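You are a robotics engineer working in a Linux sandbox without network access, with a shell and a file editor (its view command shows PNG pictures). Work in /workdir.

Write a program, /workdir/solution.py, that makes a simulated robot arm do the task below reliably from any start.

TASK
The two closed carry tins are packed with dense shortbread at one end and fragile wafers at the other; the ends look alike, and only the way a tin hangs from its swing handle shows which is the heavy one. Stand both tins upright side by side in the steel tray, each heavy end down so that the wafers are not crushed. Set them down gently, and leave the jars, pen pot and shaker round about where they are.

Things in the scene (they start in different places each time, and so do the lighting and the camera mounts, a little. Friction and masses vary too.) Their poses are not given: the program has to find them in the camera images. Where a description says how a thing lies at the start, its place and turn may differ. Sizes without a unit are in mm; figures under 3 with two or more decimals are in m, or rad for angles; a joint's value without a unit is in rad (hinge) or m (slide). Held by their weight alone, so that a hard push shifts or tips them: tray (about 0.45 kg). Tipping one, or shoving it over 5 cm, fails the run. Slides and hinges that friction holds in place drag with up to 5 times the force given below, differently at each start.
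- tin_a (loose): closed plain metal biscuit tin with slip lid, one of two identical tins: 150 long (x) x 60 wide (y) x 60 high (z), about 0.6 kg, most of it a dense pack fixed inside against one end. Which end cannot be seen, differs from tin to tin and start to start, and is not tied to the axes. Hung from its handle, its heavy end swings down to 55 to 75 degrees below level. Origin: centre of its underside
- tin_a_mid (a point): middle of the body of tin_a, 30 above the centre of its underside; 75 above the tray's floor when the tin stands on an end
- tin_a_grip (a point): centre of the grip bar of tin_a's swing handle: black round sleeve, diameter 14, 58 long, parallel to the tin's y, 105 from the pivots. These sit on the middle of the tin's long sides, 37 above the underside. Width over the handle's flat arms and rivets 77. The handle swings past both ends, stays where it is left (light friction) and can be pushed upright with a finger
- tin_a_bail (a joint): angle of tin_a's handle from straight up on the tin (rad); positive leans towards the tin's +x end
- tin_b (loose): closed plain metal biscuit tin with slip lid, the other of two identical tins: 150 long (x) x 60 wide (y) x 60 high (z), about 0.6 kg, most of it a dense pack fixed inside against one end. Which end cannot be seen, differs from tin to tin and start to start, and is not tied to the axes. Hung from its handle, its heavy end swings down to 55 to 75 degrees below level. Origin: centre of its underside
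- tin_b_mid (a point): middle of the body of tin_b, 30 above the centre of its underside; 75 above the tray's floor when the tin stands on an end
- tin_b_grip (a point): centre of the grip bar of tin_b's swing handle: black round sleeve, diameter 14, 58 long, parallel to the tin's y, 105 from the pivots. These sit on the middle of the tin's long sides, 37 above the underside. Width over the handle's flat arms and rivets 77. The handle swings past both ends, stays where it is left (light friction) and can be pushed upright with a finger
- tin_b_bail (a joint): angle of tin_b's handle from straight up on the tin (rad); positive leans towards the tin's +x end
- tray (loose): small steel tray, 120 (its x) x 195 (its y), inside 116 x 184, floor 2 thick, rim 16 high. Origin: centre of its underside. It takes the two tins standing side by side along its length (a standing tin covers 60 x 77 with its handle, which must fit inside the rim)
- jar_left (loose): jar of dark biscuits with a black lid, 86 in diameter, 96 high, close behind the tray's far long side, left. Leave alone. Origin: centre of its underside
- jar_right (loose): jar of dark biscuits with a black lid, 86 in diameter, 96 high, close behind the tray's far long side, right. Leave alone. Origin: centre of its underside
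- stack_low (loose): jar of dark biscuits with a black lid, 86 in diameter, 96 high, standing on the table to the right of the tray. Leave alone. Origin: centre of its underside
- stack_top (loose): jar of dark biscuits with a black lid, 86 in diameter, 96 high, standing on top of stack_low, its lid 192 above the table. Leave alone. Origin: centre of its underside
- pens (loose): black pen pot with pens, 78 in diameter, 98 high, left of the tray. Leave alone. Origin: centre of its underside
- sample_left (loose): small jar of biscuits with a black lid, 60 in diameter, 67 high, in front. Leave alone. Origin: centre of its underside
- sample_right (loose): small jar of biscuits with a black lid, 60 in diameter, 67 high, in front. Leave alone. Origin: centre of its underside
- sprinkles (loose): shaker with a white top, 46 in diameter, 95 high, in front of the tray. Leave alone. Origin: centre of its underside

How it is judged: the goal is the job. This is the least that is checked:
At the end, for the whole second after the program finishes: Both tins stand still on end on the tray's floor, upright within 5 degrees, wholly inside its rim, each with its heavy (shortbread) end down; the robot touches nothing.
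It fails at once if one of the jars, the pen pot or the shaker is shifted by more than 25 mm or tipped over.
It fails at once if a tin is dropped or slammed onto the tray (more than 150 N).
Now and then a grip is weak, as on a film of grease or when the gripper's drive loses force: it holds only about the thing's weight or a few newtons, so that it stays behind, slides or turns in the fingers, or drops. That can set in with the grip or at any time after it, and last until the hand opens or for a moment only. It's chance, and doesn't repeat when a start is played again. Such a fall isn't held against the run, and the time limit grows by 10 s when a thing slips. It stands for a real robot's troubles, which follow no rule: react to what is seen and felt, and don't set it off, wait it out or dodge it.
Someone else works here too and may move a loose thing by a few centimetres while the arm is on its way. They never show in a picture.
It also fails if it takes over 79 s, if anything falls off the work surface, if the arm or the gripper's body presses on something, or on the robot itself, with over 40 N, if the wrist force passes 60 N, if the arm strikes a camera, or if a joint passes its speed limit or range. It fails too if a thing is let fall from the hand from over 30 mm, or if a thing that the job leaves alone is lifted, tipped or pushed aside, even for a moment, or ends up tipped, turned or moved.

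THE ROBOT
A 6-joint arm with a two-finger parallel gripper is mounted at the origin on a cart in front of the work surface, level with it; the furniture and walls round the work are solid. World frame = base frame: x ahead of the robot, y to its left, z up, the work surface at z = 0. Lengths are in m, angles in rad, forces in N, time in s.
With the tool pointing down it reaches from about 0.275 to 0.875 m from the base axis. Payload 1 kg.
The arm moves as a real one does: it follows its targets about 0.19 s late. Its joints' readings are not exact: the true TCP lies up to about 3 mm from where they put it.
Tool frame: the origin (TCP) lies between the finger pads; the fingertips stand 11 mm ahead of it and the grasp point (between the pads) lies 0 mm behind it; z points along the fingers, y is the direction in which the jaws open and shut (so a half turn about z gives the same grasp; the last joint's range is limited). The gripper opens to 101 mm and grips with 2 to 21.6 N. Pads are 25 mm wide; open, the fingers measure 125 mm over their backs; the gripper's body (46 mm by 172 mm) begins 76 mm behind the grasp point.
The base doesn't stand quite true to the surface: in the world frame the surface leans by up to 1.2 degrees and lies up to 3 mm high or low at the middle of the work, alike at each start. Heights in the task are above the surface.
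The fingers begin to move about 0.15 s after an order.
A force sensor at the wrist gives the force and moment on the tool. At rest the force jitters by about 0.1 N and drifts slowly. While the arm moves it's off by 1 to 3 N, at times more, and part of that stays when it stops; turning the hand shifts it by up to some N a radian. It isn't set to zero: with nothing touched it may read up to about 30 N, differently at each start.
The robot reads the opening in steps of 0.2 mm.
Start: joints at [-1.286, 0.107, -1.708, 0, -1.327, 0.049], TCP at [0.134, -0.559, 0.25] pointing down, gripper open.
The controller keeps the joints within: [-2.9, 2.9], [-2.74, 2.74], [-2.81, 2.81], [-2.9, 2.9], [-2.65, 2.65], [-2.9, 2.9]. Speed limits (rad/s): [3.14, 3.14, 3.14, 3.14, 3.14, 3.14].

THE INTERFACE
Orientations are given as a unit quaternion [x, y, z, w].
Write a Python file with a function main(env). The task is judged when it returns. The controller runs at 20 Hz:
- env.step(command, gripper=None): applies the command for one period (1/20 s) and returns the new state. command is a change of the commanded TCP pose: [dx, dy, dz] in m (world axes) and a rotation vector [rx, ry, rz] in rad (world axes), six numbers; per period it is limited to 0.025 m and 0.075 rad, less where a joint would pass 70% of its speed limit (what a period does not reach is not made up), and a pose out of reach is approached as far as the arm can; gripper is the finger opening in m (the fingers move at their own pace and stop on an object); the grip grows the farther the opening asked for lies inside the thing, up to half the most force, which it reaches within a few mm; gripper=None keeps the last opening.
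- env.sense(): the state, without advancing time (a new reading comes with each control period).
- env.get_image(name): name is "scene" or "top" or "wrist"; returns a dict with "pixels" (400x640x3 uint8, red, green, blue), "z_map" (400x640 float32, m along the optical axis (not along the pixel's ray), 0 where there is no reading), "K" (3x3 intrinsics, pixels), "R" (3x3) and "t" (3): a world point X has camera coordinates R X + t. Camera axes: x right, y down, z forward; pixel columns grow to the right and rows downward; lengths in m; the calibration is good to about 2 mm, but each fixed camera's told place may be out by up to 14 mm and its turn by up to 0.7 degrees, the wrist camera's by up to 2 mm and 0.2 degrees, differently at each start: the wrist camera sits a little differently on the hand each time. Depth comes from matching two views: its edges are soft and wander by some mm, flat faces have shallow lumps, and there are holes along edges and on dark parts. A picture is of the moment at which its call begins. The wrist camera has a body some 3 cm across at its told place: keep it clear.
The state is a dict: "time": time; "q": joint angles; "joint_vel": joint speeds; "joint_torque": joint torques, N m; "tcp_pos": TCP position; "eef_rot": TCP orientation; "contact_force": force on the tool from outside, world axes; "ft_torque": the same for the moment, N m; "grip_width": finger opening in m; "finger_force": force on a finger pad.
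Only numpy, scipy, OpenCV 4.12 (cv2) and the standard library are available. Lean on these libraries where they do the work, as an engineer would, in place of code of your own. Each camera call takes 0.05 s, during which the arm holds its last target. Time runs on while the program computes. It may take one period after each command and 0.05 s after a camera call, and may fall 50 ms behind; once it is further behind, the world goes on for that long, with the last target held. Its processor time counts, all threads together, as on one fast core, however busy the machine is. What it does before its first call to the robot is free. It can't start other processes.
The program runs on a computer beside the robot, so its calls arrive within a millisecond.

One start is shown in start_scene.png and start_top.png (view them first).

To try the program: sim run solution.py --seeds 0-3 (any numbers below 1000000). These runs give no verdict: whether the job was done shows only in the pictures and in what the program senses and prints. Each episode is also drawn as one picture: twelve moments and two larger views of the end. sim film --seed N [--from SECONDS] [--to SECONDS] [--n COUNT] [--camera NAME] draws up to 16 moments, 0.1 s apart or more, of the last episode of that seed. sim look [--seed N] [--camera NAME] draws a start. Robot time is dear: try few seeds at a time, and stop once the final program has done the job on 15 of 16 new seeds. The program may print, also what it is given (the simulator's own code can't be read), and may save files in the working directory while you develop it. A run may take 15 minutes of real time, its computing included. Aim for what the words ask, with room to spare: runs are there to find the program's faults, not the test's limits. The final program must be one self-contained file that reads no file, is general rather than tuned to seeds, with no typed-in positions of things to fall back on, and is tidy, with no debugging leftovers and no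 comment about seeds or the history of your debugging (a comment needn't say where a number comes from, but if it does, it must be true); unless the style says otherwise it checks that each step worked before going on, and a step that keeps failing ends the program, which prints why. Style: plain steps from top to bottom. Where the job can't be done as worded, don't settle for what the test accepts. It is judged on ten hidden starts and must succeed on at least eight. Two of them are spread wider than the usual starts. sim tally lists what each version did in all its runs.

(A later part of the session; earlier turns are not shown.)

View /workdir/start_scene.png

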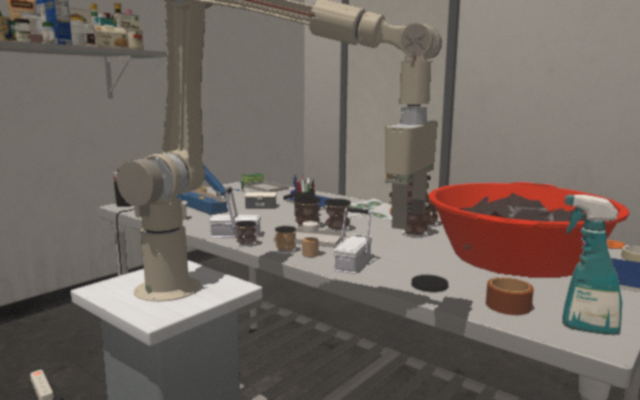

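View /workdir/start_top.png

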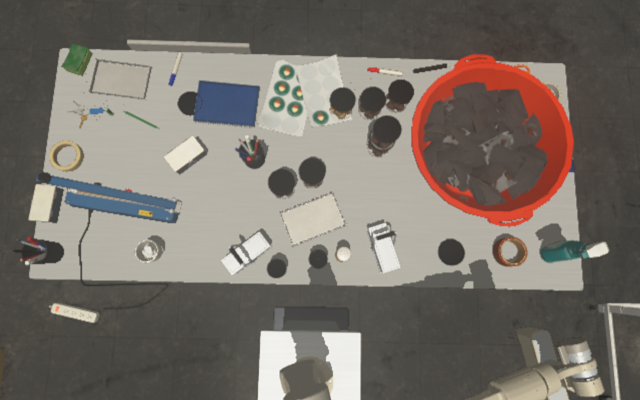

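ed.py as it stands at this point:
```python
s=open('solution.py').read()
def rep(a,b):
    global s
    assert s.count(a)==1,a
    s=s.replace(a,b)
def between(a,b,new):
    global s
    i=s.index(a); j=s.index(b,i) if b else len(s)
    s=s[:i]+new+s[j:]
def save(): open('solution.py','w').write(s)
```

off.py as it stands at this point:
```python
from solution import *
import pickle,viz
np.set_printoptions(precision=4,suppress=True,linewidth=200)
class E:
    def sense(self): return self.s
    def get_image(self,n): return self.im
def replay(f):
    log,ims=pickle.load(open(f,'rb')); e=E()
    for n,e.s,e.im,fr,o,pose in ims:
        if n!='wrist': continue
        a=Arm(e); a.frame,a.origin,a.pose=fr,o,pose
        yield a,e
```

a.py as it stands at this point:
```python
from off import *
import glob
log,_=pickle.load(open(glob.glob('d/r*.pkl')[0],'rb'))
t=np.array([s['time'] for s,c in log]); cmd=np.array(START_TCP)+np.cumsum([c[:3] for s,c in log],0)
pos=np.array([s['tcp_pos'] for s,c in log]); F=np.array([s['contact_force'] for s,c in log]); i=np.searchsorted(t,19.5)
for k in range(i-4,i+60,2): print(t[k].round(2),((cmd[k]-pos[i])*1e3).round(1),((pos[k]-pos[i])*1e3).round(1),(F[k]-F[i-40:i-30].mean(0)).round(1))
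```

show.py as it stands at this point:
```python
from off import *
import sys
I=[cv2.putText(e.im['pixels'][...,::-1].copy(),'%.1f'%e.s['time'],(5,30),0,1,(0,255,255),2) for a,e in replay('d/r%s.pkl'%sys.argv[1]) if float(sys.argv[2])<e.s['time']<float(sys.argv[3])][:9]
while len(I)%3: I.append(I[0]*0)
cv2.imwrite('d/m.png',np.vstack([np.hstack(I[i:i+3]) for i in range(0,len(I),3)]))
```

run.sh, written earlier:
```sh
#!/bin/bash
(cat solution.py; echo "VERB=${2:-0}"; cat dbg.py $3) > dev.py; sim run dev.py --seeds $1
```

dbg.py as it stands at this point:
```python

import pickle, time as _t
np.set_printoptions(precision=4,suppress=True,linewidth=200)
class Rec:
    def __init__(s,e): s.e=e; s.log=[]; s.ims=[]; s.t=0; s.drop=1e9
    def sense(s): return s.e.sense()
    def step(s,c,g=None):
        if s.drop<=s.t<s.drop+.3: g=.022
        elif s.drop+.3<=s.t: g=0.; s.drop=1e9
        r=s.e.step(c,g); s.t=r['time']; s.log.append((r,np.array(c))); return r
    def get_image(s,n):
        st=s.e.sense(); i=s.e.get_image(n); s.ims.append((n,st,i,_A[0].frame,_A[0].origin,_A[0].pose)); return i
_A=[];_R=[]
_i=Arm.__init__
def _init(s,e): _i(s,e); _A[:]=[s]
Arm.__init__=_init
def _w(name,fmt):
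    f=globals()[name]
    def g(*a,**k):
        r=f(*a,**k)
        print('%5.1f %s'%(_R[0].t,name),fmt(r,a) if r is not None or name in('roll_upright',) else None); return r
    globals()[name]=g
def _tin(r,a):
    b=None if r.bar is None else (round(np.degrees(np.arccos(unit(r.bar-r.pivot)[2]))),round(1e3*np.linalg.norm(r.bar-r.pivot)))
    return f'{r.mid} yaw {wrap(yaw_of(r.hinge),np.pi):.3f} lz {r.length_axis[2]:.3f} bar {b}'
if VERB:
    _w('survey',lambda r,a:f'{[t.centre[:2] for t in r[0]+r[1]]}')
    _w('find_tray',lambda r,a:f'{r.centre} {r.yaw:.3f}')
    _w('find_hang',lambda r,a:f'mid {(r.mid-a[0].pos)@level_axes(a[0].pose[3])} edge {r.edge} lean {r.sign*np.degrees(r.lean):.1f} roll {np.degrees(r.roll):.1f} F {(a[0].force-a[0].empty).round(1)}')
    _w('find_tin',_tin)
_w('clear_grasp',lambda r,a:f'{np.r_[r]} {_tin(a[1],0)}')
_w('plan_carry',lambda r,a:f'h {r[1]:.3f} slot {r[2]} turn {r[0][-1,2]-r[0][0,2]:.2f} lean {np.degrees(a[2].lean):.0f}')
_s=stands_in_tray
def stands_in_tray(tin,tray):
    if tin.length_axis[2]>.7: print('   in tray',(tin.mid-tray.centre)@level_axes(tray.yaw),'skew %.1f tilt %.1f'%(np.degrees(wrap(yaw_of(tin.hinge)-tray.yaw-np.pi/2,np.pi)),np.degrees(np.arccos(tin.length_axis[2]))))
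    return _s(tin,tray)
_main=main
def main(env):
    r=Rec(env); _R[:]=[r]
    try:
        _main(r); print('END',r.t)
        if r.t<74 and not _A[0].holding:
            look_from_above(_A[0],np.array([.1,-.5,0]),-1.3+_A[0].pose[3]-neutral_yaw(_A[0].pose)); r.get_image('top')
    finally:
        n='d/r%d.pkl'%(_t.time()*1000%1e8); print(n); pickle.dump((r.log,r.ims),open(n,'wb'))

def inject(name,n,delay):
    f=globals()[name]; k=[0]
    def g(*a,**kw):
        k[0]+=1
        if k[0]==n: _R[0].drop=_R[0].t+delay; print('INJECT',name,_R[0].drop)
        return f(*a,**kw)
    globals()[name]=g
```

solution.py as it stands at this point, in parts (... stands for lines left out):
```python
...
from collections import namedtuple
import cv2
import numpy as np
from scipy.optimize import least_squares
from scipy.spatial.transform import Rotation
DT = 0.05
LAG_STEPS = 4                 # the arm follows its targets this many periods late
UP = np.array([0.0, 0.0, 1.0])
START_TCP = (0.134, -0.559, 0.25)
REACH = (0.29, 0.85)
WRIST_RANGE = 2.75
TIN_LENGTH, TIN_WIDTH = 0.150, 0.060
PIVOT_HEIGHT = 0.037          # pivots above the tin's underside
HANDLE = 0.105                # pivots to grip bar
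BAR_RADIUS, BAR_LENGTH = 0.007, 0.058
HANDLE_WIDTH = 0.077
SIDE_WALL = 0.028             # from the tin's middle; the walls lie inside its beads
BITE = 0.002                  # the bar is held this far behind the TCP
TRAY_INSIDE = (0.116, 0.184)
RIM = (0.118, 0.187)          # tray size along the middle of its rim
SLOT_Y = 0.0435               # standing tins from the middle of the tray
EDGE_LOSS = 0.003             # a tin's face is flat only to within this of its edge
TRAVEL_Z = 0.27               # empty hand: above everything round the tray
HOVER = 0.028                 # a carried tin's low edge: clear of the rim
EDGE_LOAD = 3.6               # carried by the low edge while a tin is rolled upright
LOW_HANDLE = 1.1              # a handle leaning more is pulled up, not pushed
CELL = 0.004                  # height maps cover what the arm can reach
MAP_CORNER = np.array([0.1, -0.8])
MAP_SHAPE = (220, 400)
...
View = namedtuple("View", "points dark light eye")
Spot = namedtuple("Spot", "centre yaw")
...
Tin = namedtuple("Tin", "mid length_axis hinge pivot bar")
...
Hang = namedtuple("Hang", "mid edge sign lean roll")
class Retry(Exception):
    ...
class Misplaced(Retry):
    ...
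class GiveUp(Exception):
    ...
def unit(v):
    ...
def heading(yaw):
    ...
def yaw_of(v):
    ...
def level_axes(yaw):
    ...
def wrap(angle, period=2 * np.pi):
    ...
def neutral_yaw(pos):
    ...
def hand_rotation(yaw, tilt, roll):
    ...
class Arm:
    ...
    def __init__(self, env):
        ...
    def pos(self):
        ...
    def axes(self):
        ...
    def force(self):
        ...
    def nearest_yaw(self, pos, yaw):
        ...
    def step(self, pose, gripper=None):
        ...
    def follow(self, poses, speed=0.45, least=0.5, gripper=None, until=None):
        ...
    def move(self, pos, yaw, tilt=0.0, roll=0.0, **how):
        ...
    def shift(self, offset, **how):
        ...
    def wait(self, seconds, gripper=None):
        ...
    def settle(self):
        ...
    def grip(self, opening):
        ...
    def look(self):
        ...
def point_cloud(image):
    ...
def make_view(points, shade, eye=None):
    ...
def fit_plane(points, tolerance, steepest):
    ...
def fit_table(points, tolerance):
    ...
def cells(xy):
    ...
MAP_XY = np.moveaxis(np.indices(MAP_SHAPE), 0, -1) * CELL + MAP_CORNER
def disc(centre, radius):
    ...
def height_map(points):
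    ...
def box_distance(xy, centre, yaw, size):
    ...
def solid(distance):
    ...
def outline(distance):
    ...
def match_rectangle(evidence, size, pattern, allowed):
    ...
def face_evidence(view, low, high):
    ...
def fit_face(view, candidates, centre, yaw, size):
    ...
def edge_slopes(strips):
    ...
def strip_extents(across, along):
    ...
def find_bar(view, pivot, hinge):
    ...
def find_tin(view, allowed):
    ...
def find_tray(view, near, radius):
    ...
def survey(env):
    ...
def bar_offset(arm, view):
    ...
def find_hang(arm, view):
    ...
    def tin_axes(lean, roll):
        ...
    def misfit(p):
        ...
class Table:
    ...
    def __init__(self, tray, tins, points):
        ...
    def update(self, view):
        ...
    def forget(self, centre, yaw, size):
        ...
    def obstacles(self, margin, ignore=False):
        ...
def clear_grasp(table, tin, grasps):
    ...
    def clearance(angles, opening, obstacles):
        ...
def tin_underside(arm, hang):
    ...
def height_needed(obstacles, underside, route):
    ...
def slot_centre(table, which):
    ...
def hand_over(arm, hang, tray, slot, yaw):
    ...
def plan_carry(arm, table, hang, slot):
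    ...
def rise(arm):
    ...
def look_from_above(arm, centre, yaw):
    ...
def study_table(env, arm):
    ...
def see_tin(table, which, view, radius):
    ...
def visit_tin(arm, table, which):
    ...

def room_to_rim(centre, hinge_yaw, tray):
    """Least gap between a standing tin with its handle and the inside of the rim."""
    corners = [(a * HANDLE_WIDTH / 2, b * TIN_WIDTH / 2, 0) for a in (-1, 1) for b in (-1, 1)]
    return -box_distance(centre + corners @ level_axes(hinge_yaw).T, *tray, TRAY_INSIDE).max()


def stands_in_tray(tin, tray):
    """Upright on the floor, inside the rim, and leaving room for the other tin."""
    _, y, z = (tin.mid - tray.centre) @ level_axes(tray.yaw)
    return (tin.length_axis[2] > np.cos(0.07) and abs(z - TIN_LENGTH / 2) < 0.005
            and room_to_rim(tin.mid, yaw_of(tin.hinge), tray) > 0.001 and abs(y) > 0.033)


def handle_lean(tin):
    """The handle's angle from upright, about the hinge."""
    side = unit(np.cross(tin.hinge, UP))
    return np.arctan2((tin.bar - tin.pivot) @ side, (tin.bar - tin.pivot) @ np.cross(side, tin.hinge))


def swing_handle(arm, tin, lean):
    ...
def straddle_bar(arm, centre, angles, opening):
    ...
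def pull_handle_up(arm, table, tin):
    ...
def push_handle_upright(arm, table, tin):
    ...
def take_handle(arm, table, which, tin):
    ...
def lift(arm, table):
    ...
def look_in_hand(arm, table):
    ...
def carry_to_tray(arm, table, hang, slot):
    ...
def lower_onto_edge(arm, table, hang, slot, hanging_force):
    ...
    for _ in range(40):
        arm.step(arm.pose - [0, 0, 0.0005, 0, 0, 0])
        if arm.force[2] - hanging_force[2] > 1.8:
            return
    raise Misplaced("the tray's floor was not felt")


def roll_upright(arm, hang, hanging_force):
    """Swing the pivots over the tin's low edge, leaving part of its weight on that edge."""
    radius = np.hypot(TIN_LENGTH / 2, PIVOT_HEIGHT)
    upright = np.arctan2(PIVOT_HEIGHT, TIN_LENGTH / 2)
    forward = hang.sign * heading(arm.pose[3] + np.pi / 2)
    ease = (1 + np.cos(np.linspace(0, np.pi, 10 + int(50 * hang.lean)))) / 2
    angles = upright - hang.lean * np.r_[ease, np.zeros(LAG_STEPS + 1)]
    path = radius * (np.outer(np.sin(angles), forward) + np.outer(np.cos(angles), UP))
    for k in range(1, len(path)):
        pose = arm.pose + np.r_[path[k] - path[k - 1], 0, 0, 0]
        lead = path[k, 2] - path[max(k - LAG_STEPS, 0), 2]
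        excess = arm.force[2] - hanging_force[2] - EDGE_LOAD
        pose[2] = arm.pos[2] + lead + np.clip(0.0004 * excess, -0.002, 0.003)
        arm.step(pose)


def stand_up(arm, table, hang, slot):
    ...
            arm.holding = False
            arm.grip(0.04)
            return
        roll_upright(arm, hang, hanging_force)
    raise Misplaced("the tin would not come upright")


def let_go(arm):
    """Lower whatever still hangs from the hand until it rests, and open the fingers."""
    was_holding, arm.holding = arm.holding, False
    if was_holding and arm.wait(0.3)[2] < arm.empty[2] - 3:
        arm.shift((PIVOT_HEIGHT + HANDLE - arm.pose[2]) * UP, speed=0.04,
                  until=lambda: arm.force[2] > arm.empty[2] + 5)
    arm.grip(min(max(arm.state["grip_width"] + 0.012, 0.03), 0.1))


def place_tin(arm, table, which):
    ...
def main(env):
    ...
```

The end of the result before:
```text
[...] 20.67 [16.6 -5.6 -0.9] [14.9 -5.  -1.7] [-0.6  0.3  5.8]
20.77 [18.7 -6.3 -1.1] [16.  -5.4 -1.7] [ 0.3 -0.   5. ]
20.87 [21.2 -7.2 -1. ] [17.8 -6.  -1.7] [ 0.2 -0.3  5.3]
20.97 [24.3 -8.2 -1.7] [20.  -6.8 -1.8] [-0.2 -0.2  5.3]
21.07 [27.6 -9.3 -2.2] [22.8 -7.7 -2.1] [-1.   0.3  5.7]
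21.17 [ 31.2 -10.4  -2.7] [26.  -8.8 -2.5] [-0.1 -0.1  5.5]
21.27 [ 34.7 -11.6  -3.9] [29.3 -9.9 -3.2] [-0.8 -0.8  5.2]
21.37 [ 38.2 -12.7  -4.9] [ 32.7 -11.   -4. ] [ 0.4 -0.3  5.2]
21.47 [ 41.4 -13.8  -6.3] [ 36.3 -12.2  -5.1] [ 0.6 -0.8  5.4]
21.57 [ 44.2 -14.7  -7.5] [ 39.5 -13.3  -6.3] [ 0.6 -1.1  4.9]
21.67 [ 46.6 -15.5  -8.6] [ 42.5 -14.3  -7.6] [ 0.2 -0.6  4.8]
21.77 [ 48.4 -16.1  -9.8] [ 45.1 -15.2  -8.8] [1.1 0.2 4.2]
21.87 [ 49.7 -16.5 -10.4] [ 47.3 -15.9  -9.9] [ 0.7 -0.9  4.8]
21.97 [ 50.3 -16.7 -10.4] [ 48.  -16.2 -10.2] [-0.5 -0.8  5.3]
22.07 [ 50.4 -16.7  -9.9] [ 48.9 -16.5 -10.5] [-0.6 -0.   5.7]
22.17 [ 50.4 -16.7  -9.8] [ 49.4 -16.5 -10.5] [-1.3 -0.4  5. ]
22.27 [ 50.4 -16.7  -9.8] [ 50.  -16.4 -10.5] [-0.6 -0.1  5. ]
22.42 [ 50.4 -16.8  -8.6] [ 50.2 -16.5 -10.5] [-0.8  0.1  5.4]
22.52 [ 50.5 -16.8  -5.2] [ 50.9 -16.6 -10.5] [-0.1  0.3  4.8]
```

```bash
cd /workdir; python3 - <<'E'
from ed import *
between("def roll_upright","def let_go",'''def roll_on_edge(arm, sign, start, end, hanging_force):
    """Roll the tin over its low edge, leaving part of its weight on that edge.

    start and end are (the tin's backward lean, the handle's forward lean).
    """
    count = 10 + int(45 * np.abs(np.subtract(end, start)).max())
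    ease = np.r_[(1 - np.cos(np.linspace(0, np.pi, count))) / 2, np.ones(LAG_STEPS + 1)]
    lean, handle = (start + np.outer(ease, np.subtract(end, start))).T
    hand = (complex(TIN_LENGTH / 2, PIVOT_HEIGHT) * np.exp(-1j * lean)
            + HANDLE * np.exp(1j * handle))
    ahead, height = hand.imag, hand.real
    forward = sign * heading(arm.pose[3] + np.pi / 2)
    for k in range(1, len(ease)):
        pose = arm.pose + np.r_[(ahead[k] - ahead[k - 1]) * forward,
                                0, sign * (handle[k - 1] - handle[k]), 0]
        lead = height[k] - height[max(k - LAG_STEPS, 0)]
        excess = arm.force[2] - hanging_force[2] - EDGE_LOAD
        pose[2] = arm.pos[2] + lead + np.clip(0.0004 * excess, -0.002, 0.003)
        arm.step(pose)


def roll_upright(arm, table, sign, hanging_force):
    """Bring the tin and its handle upright in stages, with a look before each."""
    forward = sign * heading(arm.pose[3] + np.pi / 2)
    for _ in range(7):
        hang = find_hang(arm, arm.look())
        standing = hang.edge + hang.sign * sign * forward * TIN_WIDTH / 2
        if (room_to_rim(standing, arm.pose[3], table.tray) < 0.002
                or hang.edge[2] > table.tray.centre[2] + 0.006):
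            raise Misplaced("the tin's low edge is not in its place")
        lean = hang.lean * hang.sign * sign
        ahead = (arm.pos - hang.mid) @ forward - (PIVOT_HEIGHT - TIN_WIDTH / 2) * np.cos(lean)
        handle = np.arcsin(np.clip(ahead / HANDLE, -1, 1))
        if lean > 0.4 and handle < 0.35:
            # Friction in the pivots would make the edge skid: turn tin and handle as one.
            turn = min(lean - 0.3, 0.48 - handle)
            goal = lean - turn, handle + turn
        elif abs(lean) > 0.15:
            goal = 0, max(handle - 0.25, 0)
        elif abs(lean) > 0.06 or abs(handle) > 0.09:
            goal = 0, 0
        else:
            return
        roll_on_edge(arm, sign, (lean, handle), goal, hanging_force)
    raise Misplaced("the tin would not come upright")


def stand_up(arm, table, hang, slot):
    """Set the tin on its low edge, roll it upright and let go."""
    hanging_force, hovering = arm.wait(0.15), arm.pose
    try:
        lower_onto_edge(arm, table, hang, slot, hanging_force)
        roll_upright(arm, table, hang.sign, hanging_force)
    except Misplaced:
        # Go back to where the hanging tin is known to have room.
        arm.follow([arm.pose + (hovering - arm.pose) * [0.4, 0.4, 0.7, 0.4, 0.4, 0.4], hovering],
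                   speed=0.07)
        raise
    arm.holding = False
    arm.grip(0.04)


''')
between("def stands_in_tray","def handle_lean",'''def stands_in_tray(tin, tray):
    """Upright on the floor, inside the rim with its handle, and leaving room for the other tin."""
    _, y, z = (tin.mid - tray.centre) @ level_axes(tray.yaw)
    overhang = tin.bar is not None and box_distance(tin.bar, *tray, TRAY_INSIDE) > -BAR_RADIUS
    return (tin.length_axis[2] > np.cos(0.07) and abs(z - TIN_LENGTH / 2) < 0.005 and not overhang
            and room_to_rim(tin.mid, yaw_of(tin.hinge), tray) > 0.001 and abs(y) > 0.033)


''')
save()
d=open('dbg.py').read().replace("_s=stands_in_tray","_w('roll_on_edge',lambda r,a:f'{np.degrees(a[2]).round(1)} -> {np.degrees(a[3]).round(1)} load {(a[0].force-a[4])[2]:.1f}')\n_s=stands_in_tray").replace("('roll_upright',)","('roll_on_edge',)").replace("'skew %.1f","'bar',None if tin.bar is None else ((tin.bar-tray.centre)@level_axes(tray.yaw))[0].round(3),'skew %.1f");open('dbg.py','w').write(d)
E
mv d/r*.pkl old/; bash run.sh 1015,1009,10,2 | grep -v "drawn\|printed\|stands in\|clear_g"
```

```text
seed 1015: stopped at 79.00 s: out of time (79.0 s, 0.78 s of it while the program computed)
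  peaks (forces smoothed over 0.04 s; joint_speed as a share of its limit): {'wrist_N': 6.54, 'joint_speed': 0.54}
     11.2 plan_carry h 0.028 slot [0.     0.0435 0.    ] turn 2.41 lean 44
     19.6 roll_on_edge [35.7  8.9] -> [17.2 27.3] load 5.7
    Tin 1, at 21.9 s: the tin's low edge is not in its place.
     22.7 plan_carry h 0.028 slot [0.     0.0435 0.    ] turn -0.00 lean 49
     28.9 roll_on_edge [39.7  5. ] -> [17.2 27.5] load 6.4
    Tin 1, at 31.5 s: the tin's low edge is not in its place.
     32.3 plan_carry h 0.028 slot [0.     0.0435 0.    ] turn 0.00 lean 49
     38.4 roll_on_edge [40.6  4.5] -> [17.6 27.5] load 6.5
    Tin 1, at 41.0 s: the tin's low edge is not in its place.
     41.8 plan_carry h 0.028 slot [0.     0.0435 0.    ] turn 0.00 lean 49
     47.8 roll_on_edge [40.1  5.1] -> [17.6 27.5] load 6.4
    Tin 1, at 50.0 s: the handle slipped out of the fingers.
    d/r19390004.pkl
seed 1009: stopped at 79.00 s: out of time (79.0 s, 0.58 s of it while the program computed)
  peaks (forces smoothed over 0.04 s; joint_speed as a share of its limit): {'wrist_N': 5.94, 'joint_speed': 0.5}
    Traceback (most recent call last):
      File "/workdir/dev.py", line 1026, in main
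        _main(r); print('END',r.t)
        ~~~~~^^^
      File "/workdir/dev.py", line 977, in main
        place_tin(arm, table, 1)
        ~~~~~~~~~^^^^^^^^^^^^^^^
      File "/workdir/dev.py", line 960, in place_tin
        hang, slot = carry_to_tray(arm, table, hang, slot)
                     ~~~~~~~~~~~~~^^^^^^^^^^^^^^^^^^^^^^^^
      File "/workdir/dev.py", line 843, in carry_to_tray
        arm.follow([arm.pose + np.r_[[x, y] - arm.pos[:2], 0, yaw - arm.pose[3], 0, 0]],
        ~~~~~~~~~~^^^^^^^^^^^^^^^^^^^^^^^^^^^^^^^^^^^^^^^^^^^^^^^^^^^^^^^^^^^^^^^^^^^^^^
      File "/workdir/dev.py", line 146, in follow
        self.step(np.array([np.interp(now, clock, c) for c in path.T]), gripper)
        ~~~~~~~~~^^^^^^^^^^^^^^^^^^^^^^^^^^^^^^^^^^^^^^^^^^^^^^^^^^^^^^^^^^^^^^^
      File "/workdir/dev.py", line 128, in step
        self.state = self.env.step(command, gripper)
                     ~~~~~~~~~~~~~^^^^^^^^^^^^^^^^^^
      File "/workdir/dev.py", line 994, in step
        r=s.e.step(c,g); s.t=r['time']; s.log.append((r,np.array(c))); return r
    Over: ended
    
    During handling of the above exception, another exception occurred:
    
    Traceback (most recent call last):
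      File "/workdir/dev.py", line 1030, in main
        n='d/r%d.pkl'%(_t.time()*1000%1e8); print(n); pickle.dump((r.log,r.ims),open(n,'wb'))
                                                      ~~~~~~~~~~~^^^^^^^^^^^^^^^^^^^^^^^^^^^^
    OSError: [Errno 27] File too large
     10.8 plan_carry h 0.028 slot [0.     0.0435 0.    ] turn 1.61 lean 29
     17.1 roll_on_edge [29.   0.4] -> [17.2 12.2] load 5.0
     18.4 roll_on_edge [14.8 10.6] -> [0. 0.] load 4.4
       in tray [0.0013 0.0449 0.0746] bar 0.007 skew 0.1 tilt 1.6
     28.1 plan_carry h 0.028 slot [ 0.014  -0.0428  0.    ] turn 0.24 lean 45
     35.0 roll_on_edge [36.1  9.4] -> [18.  27.5] load 5.5
    Tin 2, at 37.3 s: the tin's low edge is not in its place.
     38.1 plan_carry h 0.030 slot [ 0.014  -0.0428  0.    ] turn 0.00 lean 50
     45.1 roll_on_edge [40.7  4.4] -> [17.6 27.5] load 6.0
    Tin 2, at 47.7 s: the tin's low edge is not in its place.
     48.5 plan_carry h 0.030 slot [ 0.014  -0.0428  0.    ] turn -0.00 lean 49
     54.6 roll_on_edge [40.3  4.8] -> [17.6 27.5] load 6.3
    Tin 2, at 57.1 s: the tin's low edge is not in its place.
     57.9 plan_carry h 0.029 slot [ 0.014  -0.0428  0.    ] turn -0.00 lean 49
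     63.9 roll_on_edge [40.2  5. ] -> [17.6 27.5] load 5.8
    Tin 2, at 66.4 s: the tin's low edge is not in its place.
     67.2 plan_carry h 0.029 slot [ 0.014  -0.0428  0.    ] turn -0.01 lean 49
     73.3 roll_on_edge [40.1  5. ] -> [17.7 27.5] load 6.5
    Tin 2, at 75.9 s: the tin's low edge is not in its place.
     76.7 plan_carry h 0.032 slot [ 0.014  -0.0428  0.    ] turn -0.00 lean 43
    d/r19399021.pkl
seed 10: stopped at 60.83 s: the program stopped with an error, or used up its computing time (60.83 s, 0.78 s of it while the program computed)
  peaks (forces smoothed over 0.04 s; joint_speed as a share of its limit): {'wrist_N': 6.68, 'joint_speed': 0.27}
    Traceback (most recent call last):
      File "/workdir/dev.py", line 1030, in main
        n='d/r%d.pkl'%(_t.time()*1000%1e8); print(n); pickle.dump((r.log,r.ims),open(n,'wb'))
                                                      ~~~~~~~~~~~^^^^^^^^^^^^^^^^^^^^^^^^^^^^
    OSError: [Errno 27] File too large
     11.9 plan_carry h 0.034 slot [ 0.014  -0.0435  0.    ] turn -0.58 lean 43
     18.9 roll_on_edge [34.5  9.6] -> [17.2 26.9] load 6.0
    Tin 1, at 21.2 s: the tin's low edge is not in its place.
     22.0 plan_carry h 0.028 slot [ 0.014  -0.0435  0.    ] turn 0.00 lean 48
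     28.2 roll_on_edge [39.1  2.3] -> [17.2 24.2] load 6.7
     29.6 roll_on_edge [16.6 24.2] -> [0.  9.9] load 3.9
     30.6 roll_on_edge [0.8 7.3] -> [0. 0.] load 5.1
       in tray [ 0.0171 -0.0449  0.0748] bar 0.03 skew 0.9 tilt 1.5
     40.3 plan_carry h 0.028 slot [0.     0.0428 0.    ] turn -0.92 lean 16
     46.8 roll_on_edge [16.  -1.1] -> [0. 0.] load 4.9
    Tin 2, at 47.9 s: the tin's low edge is not in its place.
     48.6 plan_carry h 0.028 slot [0.     0.0428 0.    ] turn -0.00 lean 16
     54.0 roll_on_edge [14.1  8.6] -> [0. 0.] load 3.9
     55.0 roll_on_edge [ 2.7 -5.2] -> [0. 0.] load 6.4
       in tray [-0.0015  0.0426  0.075 ] bar 0.002 skew -0.3 tilt 1.7
       in tray [ 0.0168 -0.0451  0.0748] bar 0.03 skew 0.9 tilt 1.3
    Done: both tins stand in the tray.
    END 57.8917
    d/r19381712.pkl
seed 2: ran (43.03 s, 0.78 s of it while the program computed)
  peaks (forces smoothed over 0.04 s; joint_speed as a share of its limit): {'wrist_N': 6.47, 'joint_speed': 0.54}
     11.1 plan_carry h 0.028 slot [0.     0.0435 0.    ] turn -0.43 lean 16
     16.6 roll_on_edge [15.4 -1.6] -> [0. 0.] load 5.3
       in tray [-0.0048  0.0437  0.0748] bar 0.007 skew 1.2 tilt 1.5
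     26.3 plan_carry h 0.028 slot [ 0.014  -0.0434  0.    ] turn -0.49 lean 39
     33.2 roll_on_edge [30.5  9. ] -> [17.2 22.3] load 5.2
     34.6 roll_on_edge [17.2 22.1] -> [0.  7.8] load 4.0
     35.6 roll_on_edge [1.9 8.5] -> [0. 0.] load 4.9
       in tray [ 0.0179 -0.0456  0.0743] bar 0.025 skew 1.1 tilt 1.5
       in tray [-0.0046  0.0433  0.0747] bar 0.006 skew -0.6 tilt 1.8
    Done: both tins stand in the tray.
    END 38.4833
    d/r19362385.pkl
4 run
```

```bash
cd /workdir; ls -la d/r*; cat > a.py <<'E'
from off import *
f='d/r19390004.pkl'; tr=None
for a,e in replay(f):
    v=a.look(); tr=tr or find_tray(v,a.pos,.09)
    if .01<e.s['grip_width']<.016:
        r=find_hang(a,v); print(e.s['time'],(r.mid-a.pos)@level_axes(a.pose[3]),(r.edge-tr.centre)@level_axes(tr.yaw),np.degrees([r.sign*r.lean,r.roll,a.pose[4]]))
log,_=pickle.load(open(f,'rb'))
t=np.array([s['time'] for s,c in log]); cmd=np.array(START_TCP)+np.cumsum([c[:3] for s,c in log],0)
pos=np.array([s['tcp_pos'] for s,c in log]); F=np.array([s['contact_force'] for s,c in log]); i=np.searchsorted(t,18.1)
for k in range(i-4,i+32,2): print(t[k].round(2),((cmd[k]-pos[i])*1e3).round(1),((pos[k]-pos[i])*1e3).round(1),(F[k]-F[i-40:i-30].mean(0)).round(1))
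for s,c in log[::4]:
    if 47<s['time']<54: print(s['time'],s['tcp_pos'],s['grip_width'],s['finger_force'],c)
E
python3 a.py; python3 show.py 19390004 15 30
```

View /workdir/d/m.png

```text
-rw-r--r-- 1 agent agent 47085480 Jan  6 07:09 d/r19362385.pkl
-rw-r--r-- 1 agent agent 67108864 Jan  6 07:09 d/r19381712.pkl
-rw-r--r-- 1 agent agent 58278856 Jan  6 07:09 d/r19390004.pkl
-rw-r--r-- 1 agent agent 67108864 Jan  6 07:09 d/r19399021.pkl
11.2083 [-0.0022  0.005  -0.1076] [-0.3071  0.2002  0.0301] [-44.4933   1.1438   0.    ]
14.8583 [-0.0022  0.0055 -0.1076] [-0.0306  0.0579  0.0296] [-44.4381   1.2189   0.    ]
15.8083 [-0.0021  0.0051 -0.1077] [-0.0263  0.0435  0.0308] [-44.637    1.2043   0.    ]
18.1083 [-0.0022  0.0218 -0.1055] [-0.0254  0.0435 -0.0007] [-35.6809   0.8278   9.7403]
19.5583 [ 0.0046 -0.005  -0.0823] [0.0346 0.0512 0.0095] [-16.8041   0.1065  28.2324]
22.6583 [-0.0017 -0.0031 -0.1118] [-0.0131  0.0438  0.0288] [-48.5918   1.0644   0.    ]
23.8583 [-0.0018 -0.0028 -0.1118] [-0.0272  0.0574  0.0289] [-48.6161   0.9024   0.    ]
24.8083 [-0.0018 -0.0028 -0.1117] [-0.028   0.0441  0.0289] [-48.5874   0.8808   0.    ]
27.2583 [-0.0022  0.0145 -0.1108] [-0.0244  0.0426 -0.0007] [-39.7345   1.1214   9.7403]
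28.8583 [ 0.008  -0.0007 -0.0758] [0.0322 0.0602 0.0201] [-17.5722  -4.3774  32.2682]
32.2583 [-0.0014 -0.0045 -0.115 ] [-0.0254  0.0441  0.0261] [-49.3356   0.9608   0.    ]
33.4583 [-0.0013 -0.0044 -0.115 ] [-0.0274  0.0573  0.026 ] [-49.3424   0.9268   0.    ]
34.3583 [-0.0014 -0.0045 -0.115 ] [-0.0275  0.0445  0.0263] [-49.4769   0.7979   0.    ]
36.7083 [-0.0017  0.0135 -0.1142] [-0.0247  0.0429 -0.0004] [-40.6105   0.8638   9.7403]
38.3583 [ 0.0063  0.0066 -0.0591] [0.0254 0.0561 0.0403] [-18.4225  -3.1031  32.7473]
41.7583 [-0.0009 -0.0035 -0.1181] [-0.0294  0.0451  0.0226] [-48.8158   0.4768   0.    ]
42.9583 [-0.0008 -0.0035 -0.1181] [-0.0272  0.0573  0.0227] [-48.9291   0.5337   0.    ]
43.8583 [-0.0013 -0.0035 -0.1182] [-0.0277  0.0433  0.0227] [-48.778    0.9629   0.    ]
46.2083 [-0.0012  0.0146 -0.1173] [-0.0239  0.044  -0.0006] [-40.0922   0.5109   9.7403]
47.8083 [ 0.007   0.0001 -0.0838] [0.0335 0.0553 0.0186] [-18.9731  -2.0476  32.1846]
17.91 [-0.3  0.1  0.3] [1.  0.  2.7] [-0.   0.1 -0.2]
18.01 [-0.3  0.1 -0.7] [0.8 0.  1.5] [-0.   0.2  0.2]
18.11 [-0.3  0.1 -1.7] [0. 0. 0.] [0.  0.1 2. ]
18.26 [ 0.8 -0.3 -0.5] [ 0.7 -0.   0.1] [-0.3 -0.3  1.8]
18.36 [ 3.9 -1.3 -0.6] [ 0.7 -0.   0. ] [-0.2  0.1  2.8]
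18.46 [ 8.7 -2.9 -0.8] [ 2.5 -0.6 -0.1] [ 0.  -0.5  3. ]
18.56 [15.1 -5.  -1.2] [ 6.2 -1.8 -0.3] [-0.4 -0.7  3.6]
18.66 [22.3 -7.4 -2.3] [11.5 -3.6 -0.8] [-0.9 -0.2  3.2]
18.76 [29.9 -9.9 -4.1] [18.2 -5.8 -1.7] [-0.2  0.1  4.3]
18.86 [ 37.4 -12.3  -5.4] [25.6 -8.2 -3. ] [-0.4 -0.1  4.2]
18.96 [ 44.  -14.5  -7.5] [ 33.2 -10.8  -4.6] [ 0.6 -1.4  5.3]
19.06 [ 49.5 -16.3  -8.9] [ 40.5 -13.2  -6.6] [0.7 0.4 4.1]
19.16 [ 53.3 -17.5 -10.4] [ 46.9 -15.4  -8.6] [0.4 0.2 5.5]
19.26 [ 55.3 -18.2 -10.8] [ 51.9 -17.2 -10.4] [ 1.  -0.8  4.6]
19.36 [ 55.5 -18.2 -11.2] [ 55.2 -18.4 -11.7] [ 1.1 -0.7  6. ]
19.46 [ 55.5 -18.2 -10.9] [ 56.3 -18.7 -12.2] [ 0.6 -0.4  6.3]
19.56 [ 55.5 -18.2 -11.1] [ 56.3 -18.5 -12.1] [ 0.4 -0.2  5.6]
19.71 [ 55.2 -18.1 -10.8] [ 56.1 -18.4 -12. ] [ 0.2 -0.3  4.9]
47.1083 [0.6529 0.0164 0.1931] 0.013568 10.800353586673737 [ 0.0037 -0.0012 -0.0003  0.0069  0.0204  0.0003]
47.3083 [0.6685 0.0111 0.1894] 0.013568 10.800179243087769 [ 0.0025 -0.0008 -0.0006  0.0046  0.0138  0.0002]
47.5083 [0.6798 0.0071 0.1858] 0.013568 10.800538659095764 [ 0.0007 -0.0002 -0.0002  0.0014  0.004   0.0001]
47.7083 [0.6838 0.0056 0.1843] 0.013568 10.801026821136475 [-0.  0. -0.  0.  0.  0.]
47.9583 [0.6832 0.006  0.1845] 0.013568 10.801139026880264 [-0.0003  0.0001  0.0001 -0.0005 -0.0015 -0.    ]
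48.1583 [0.6824 0.006  0.1848] 0.013568 10.800903886556625 [-0.001   0.0003  0.0005 -0.0018 -0.0054 -0.    ]
48.3583 [0.6786 0.0072 0.1861] 0.013568 10.801200270652771 [-0.0016  0.0005  0.0009 -0.003  -0.0089 -0.0001]
48.5583 [0.672  0.0094 0.1884] 0.013568 10.798997282981873 [-0.0022  0.0007  0.0012 -0.004  -0.0119 -0.0001]
48.7583 [0.663  0.0121 0.1922] 0.013568 10.797784477472305 [-0.0026  0.0008  0.0014 -0.0047 -0.0141 -0.0001]
48.9583 [0.6528 0.0153 0.1971] 0.013356 10.636866241693497 [-0.0029  0.0009  0.0015 -0.0051 -0.0154 -0.0001]
49.1583 [0.6415 0.0187 0.2034] 0.013144 10.332362651824951 [-0.0032  0.0011  0.0005 -0.0058 -0.0174 -0.0001]
49.3583 [0.6271 0.0234 0.2063] 0.012932 10.168346017599106 [-0.0031  0.001   0.0005 -0.0055 -0.0167 -0.0001]
49.5583 [0.614  0.0274 0.2093] 0.01272 9.865968525409698 [-0.0028  0.0009  0.0005 -0.005  -0.015  -0.0001]
49.7583 [0.6019 0.0312 0.2115] 0.012084000000000001 9.207131532020867 [-0.0023  0.0007  0.0004 -0.0041 -0.0123 -0.0001]
49.9583 [0.5913 0.0343 0.2134] 0.00848 1.719006170751527 [-0.0016  0.0005  0.0003 -0.0029 -0.0089 -0.0001]
50.1583 [0.5902 0.0367 0.2208] 0.000424 0.0 [0. 0. 0. 0. 0. 0.]
50.3583 [0.5885 0.0366 0.2159] 0.022896 0.0 [0. 0. 0. 0. 0. 0.]
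50.5583 [0.5886 0.0366 0.2154] 0.029892000000000002 0.0 [0. 0. 0. 0. 0. 0.]
50.7583 [0.5878 0.0365 0.2157] 0.030104 0.0 [ 0.0001 -0.0001  0.0057  0.      0.      0.    ]
50.9583 [0.5885 0.0365 0.2329] 0.030104 0.0 [ 0.0001 -0.0001  0.0045  0.      0.      0.    ]
51.1583 [0.5901 0.0365 0.2532] 0.030104 0.0 [ 0.0007  0.0012  0.0011 -0.0006 -0.0019 -0.    ]
51.3583 [0.5907 0.0385 0.2579] 0.04558 0.0 [ 0.0014  0.0026  0.0023 -0.0013 -0.0041 -0.0001]
51.5583 [0.596  0.0475 0.2671] 0.068476 0.0 [ 0.0002  0.0004  0.0004 -0.0002 -0.0006 -0.    ]
51.7583 [0.5982 0.0519 0.271 ] 0.06996 0.0 [0. 0. 0. 0. 0. 0.]
52.0917 [0.5983 0.0523 0.2715] 0.06996 0.0 [-0.0054  0.0008 -0.0007  0.     -0.      0.001 ]
52.2917 [0.5831 0.0546 0.2701] 0.047488 0.0 [-0.0112  0.0017 -0.0015  0.     -0.      0.0021]
52.4917 [0.545  0.0605 0.2662] 0.023532 0.0 [-0.0112  0.0017 -0.0015  0.     -0.      0.0021]
52.6917 [0.5011 0.0672 0.2614] 0.022048 0.0 [-0.0054  0.0008 -0.0007  0.     -0.      0.001 ]
52.8917 [0.4743 0.0712 0.2577] 0.022048 0.0 [-0.      0.0001 -0.0033  0.      0.      0.    ]
53.0917 [0.4699 0.0721 0.2464] 0.022048 0.0 [-0.0001  0.0002 -0.0102  0.      0.      0.    ]
53.2917 [0.4684 0.0727 0.2112] 0.022048 0.0 [-0.0002  0.0002 -0.0118  0.      0.      0.    ]
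53.4917 [0.4672 0.0735 0.1662] 0.022048 0.0 [-0.0001  0.0001 -0.0072  0.      0.      0.    ]
53.6917 [0.4655 0.0739 0.1328] 0.022048 0.0 [-0.      0.     -0.0004  0.      0.      0.    ]
53.8917 [0.4673 0.0746 0.1241] 0.022048 0.0 [-0.      0.0001 -0.0033  0.      0.      0.    ]
```

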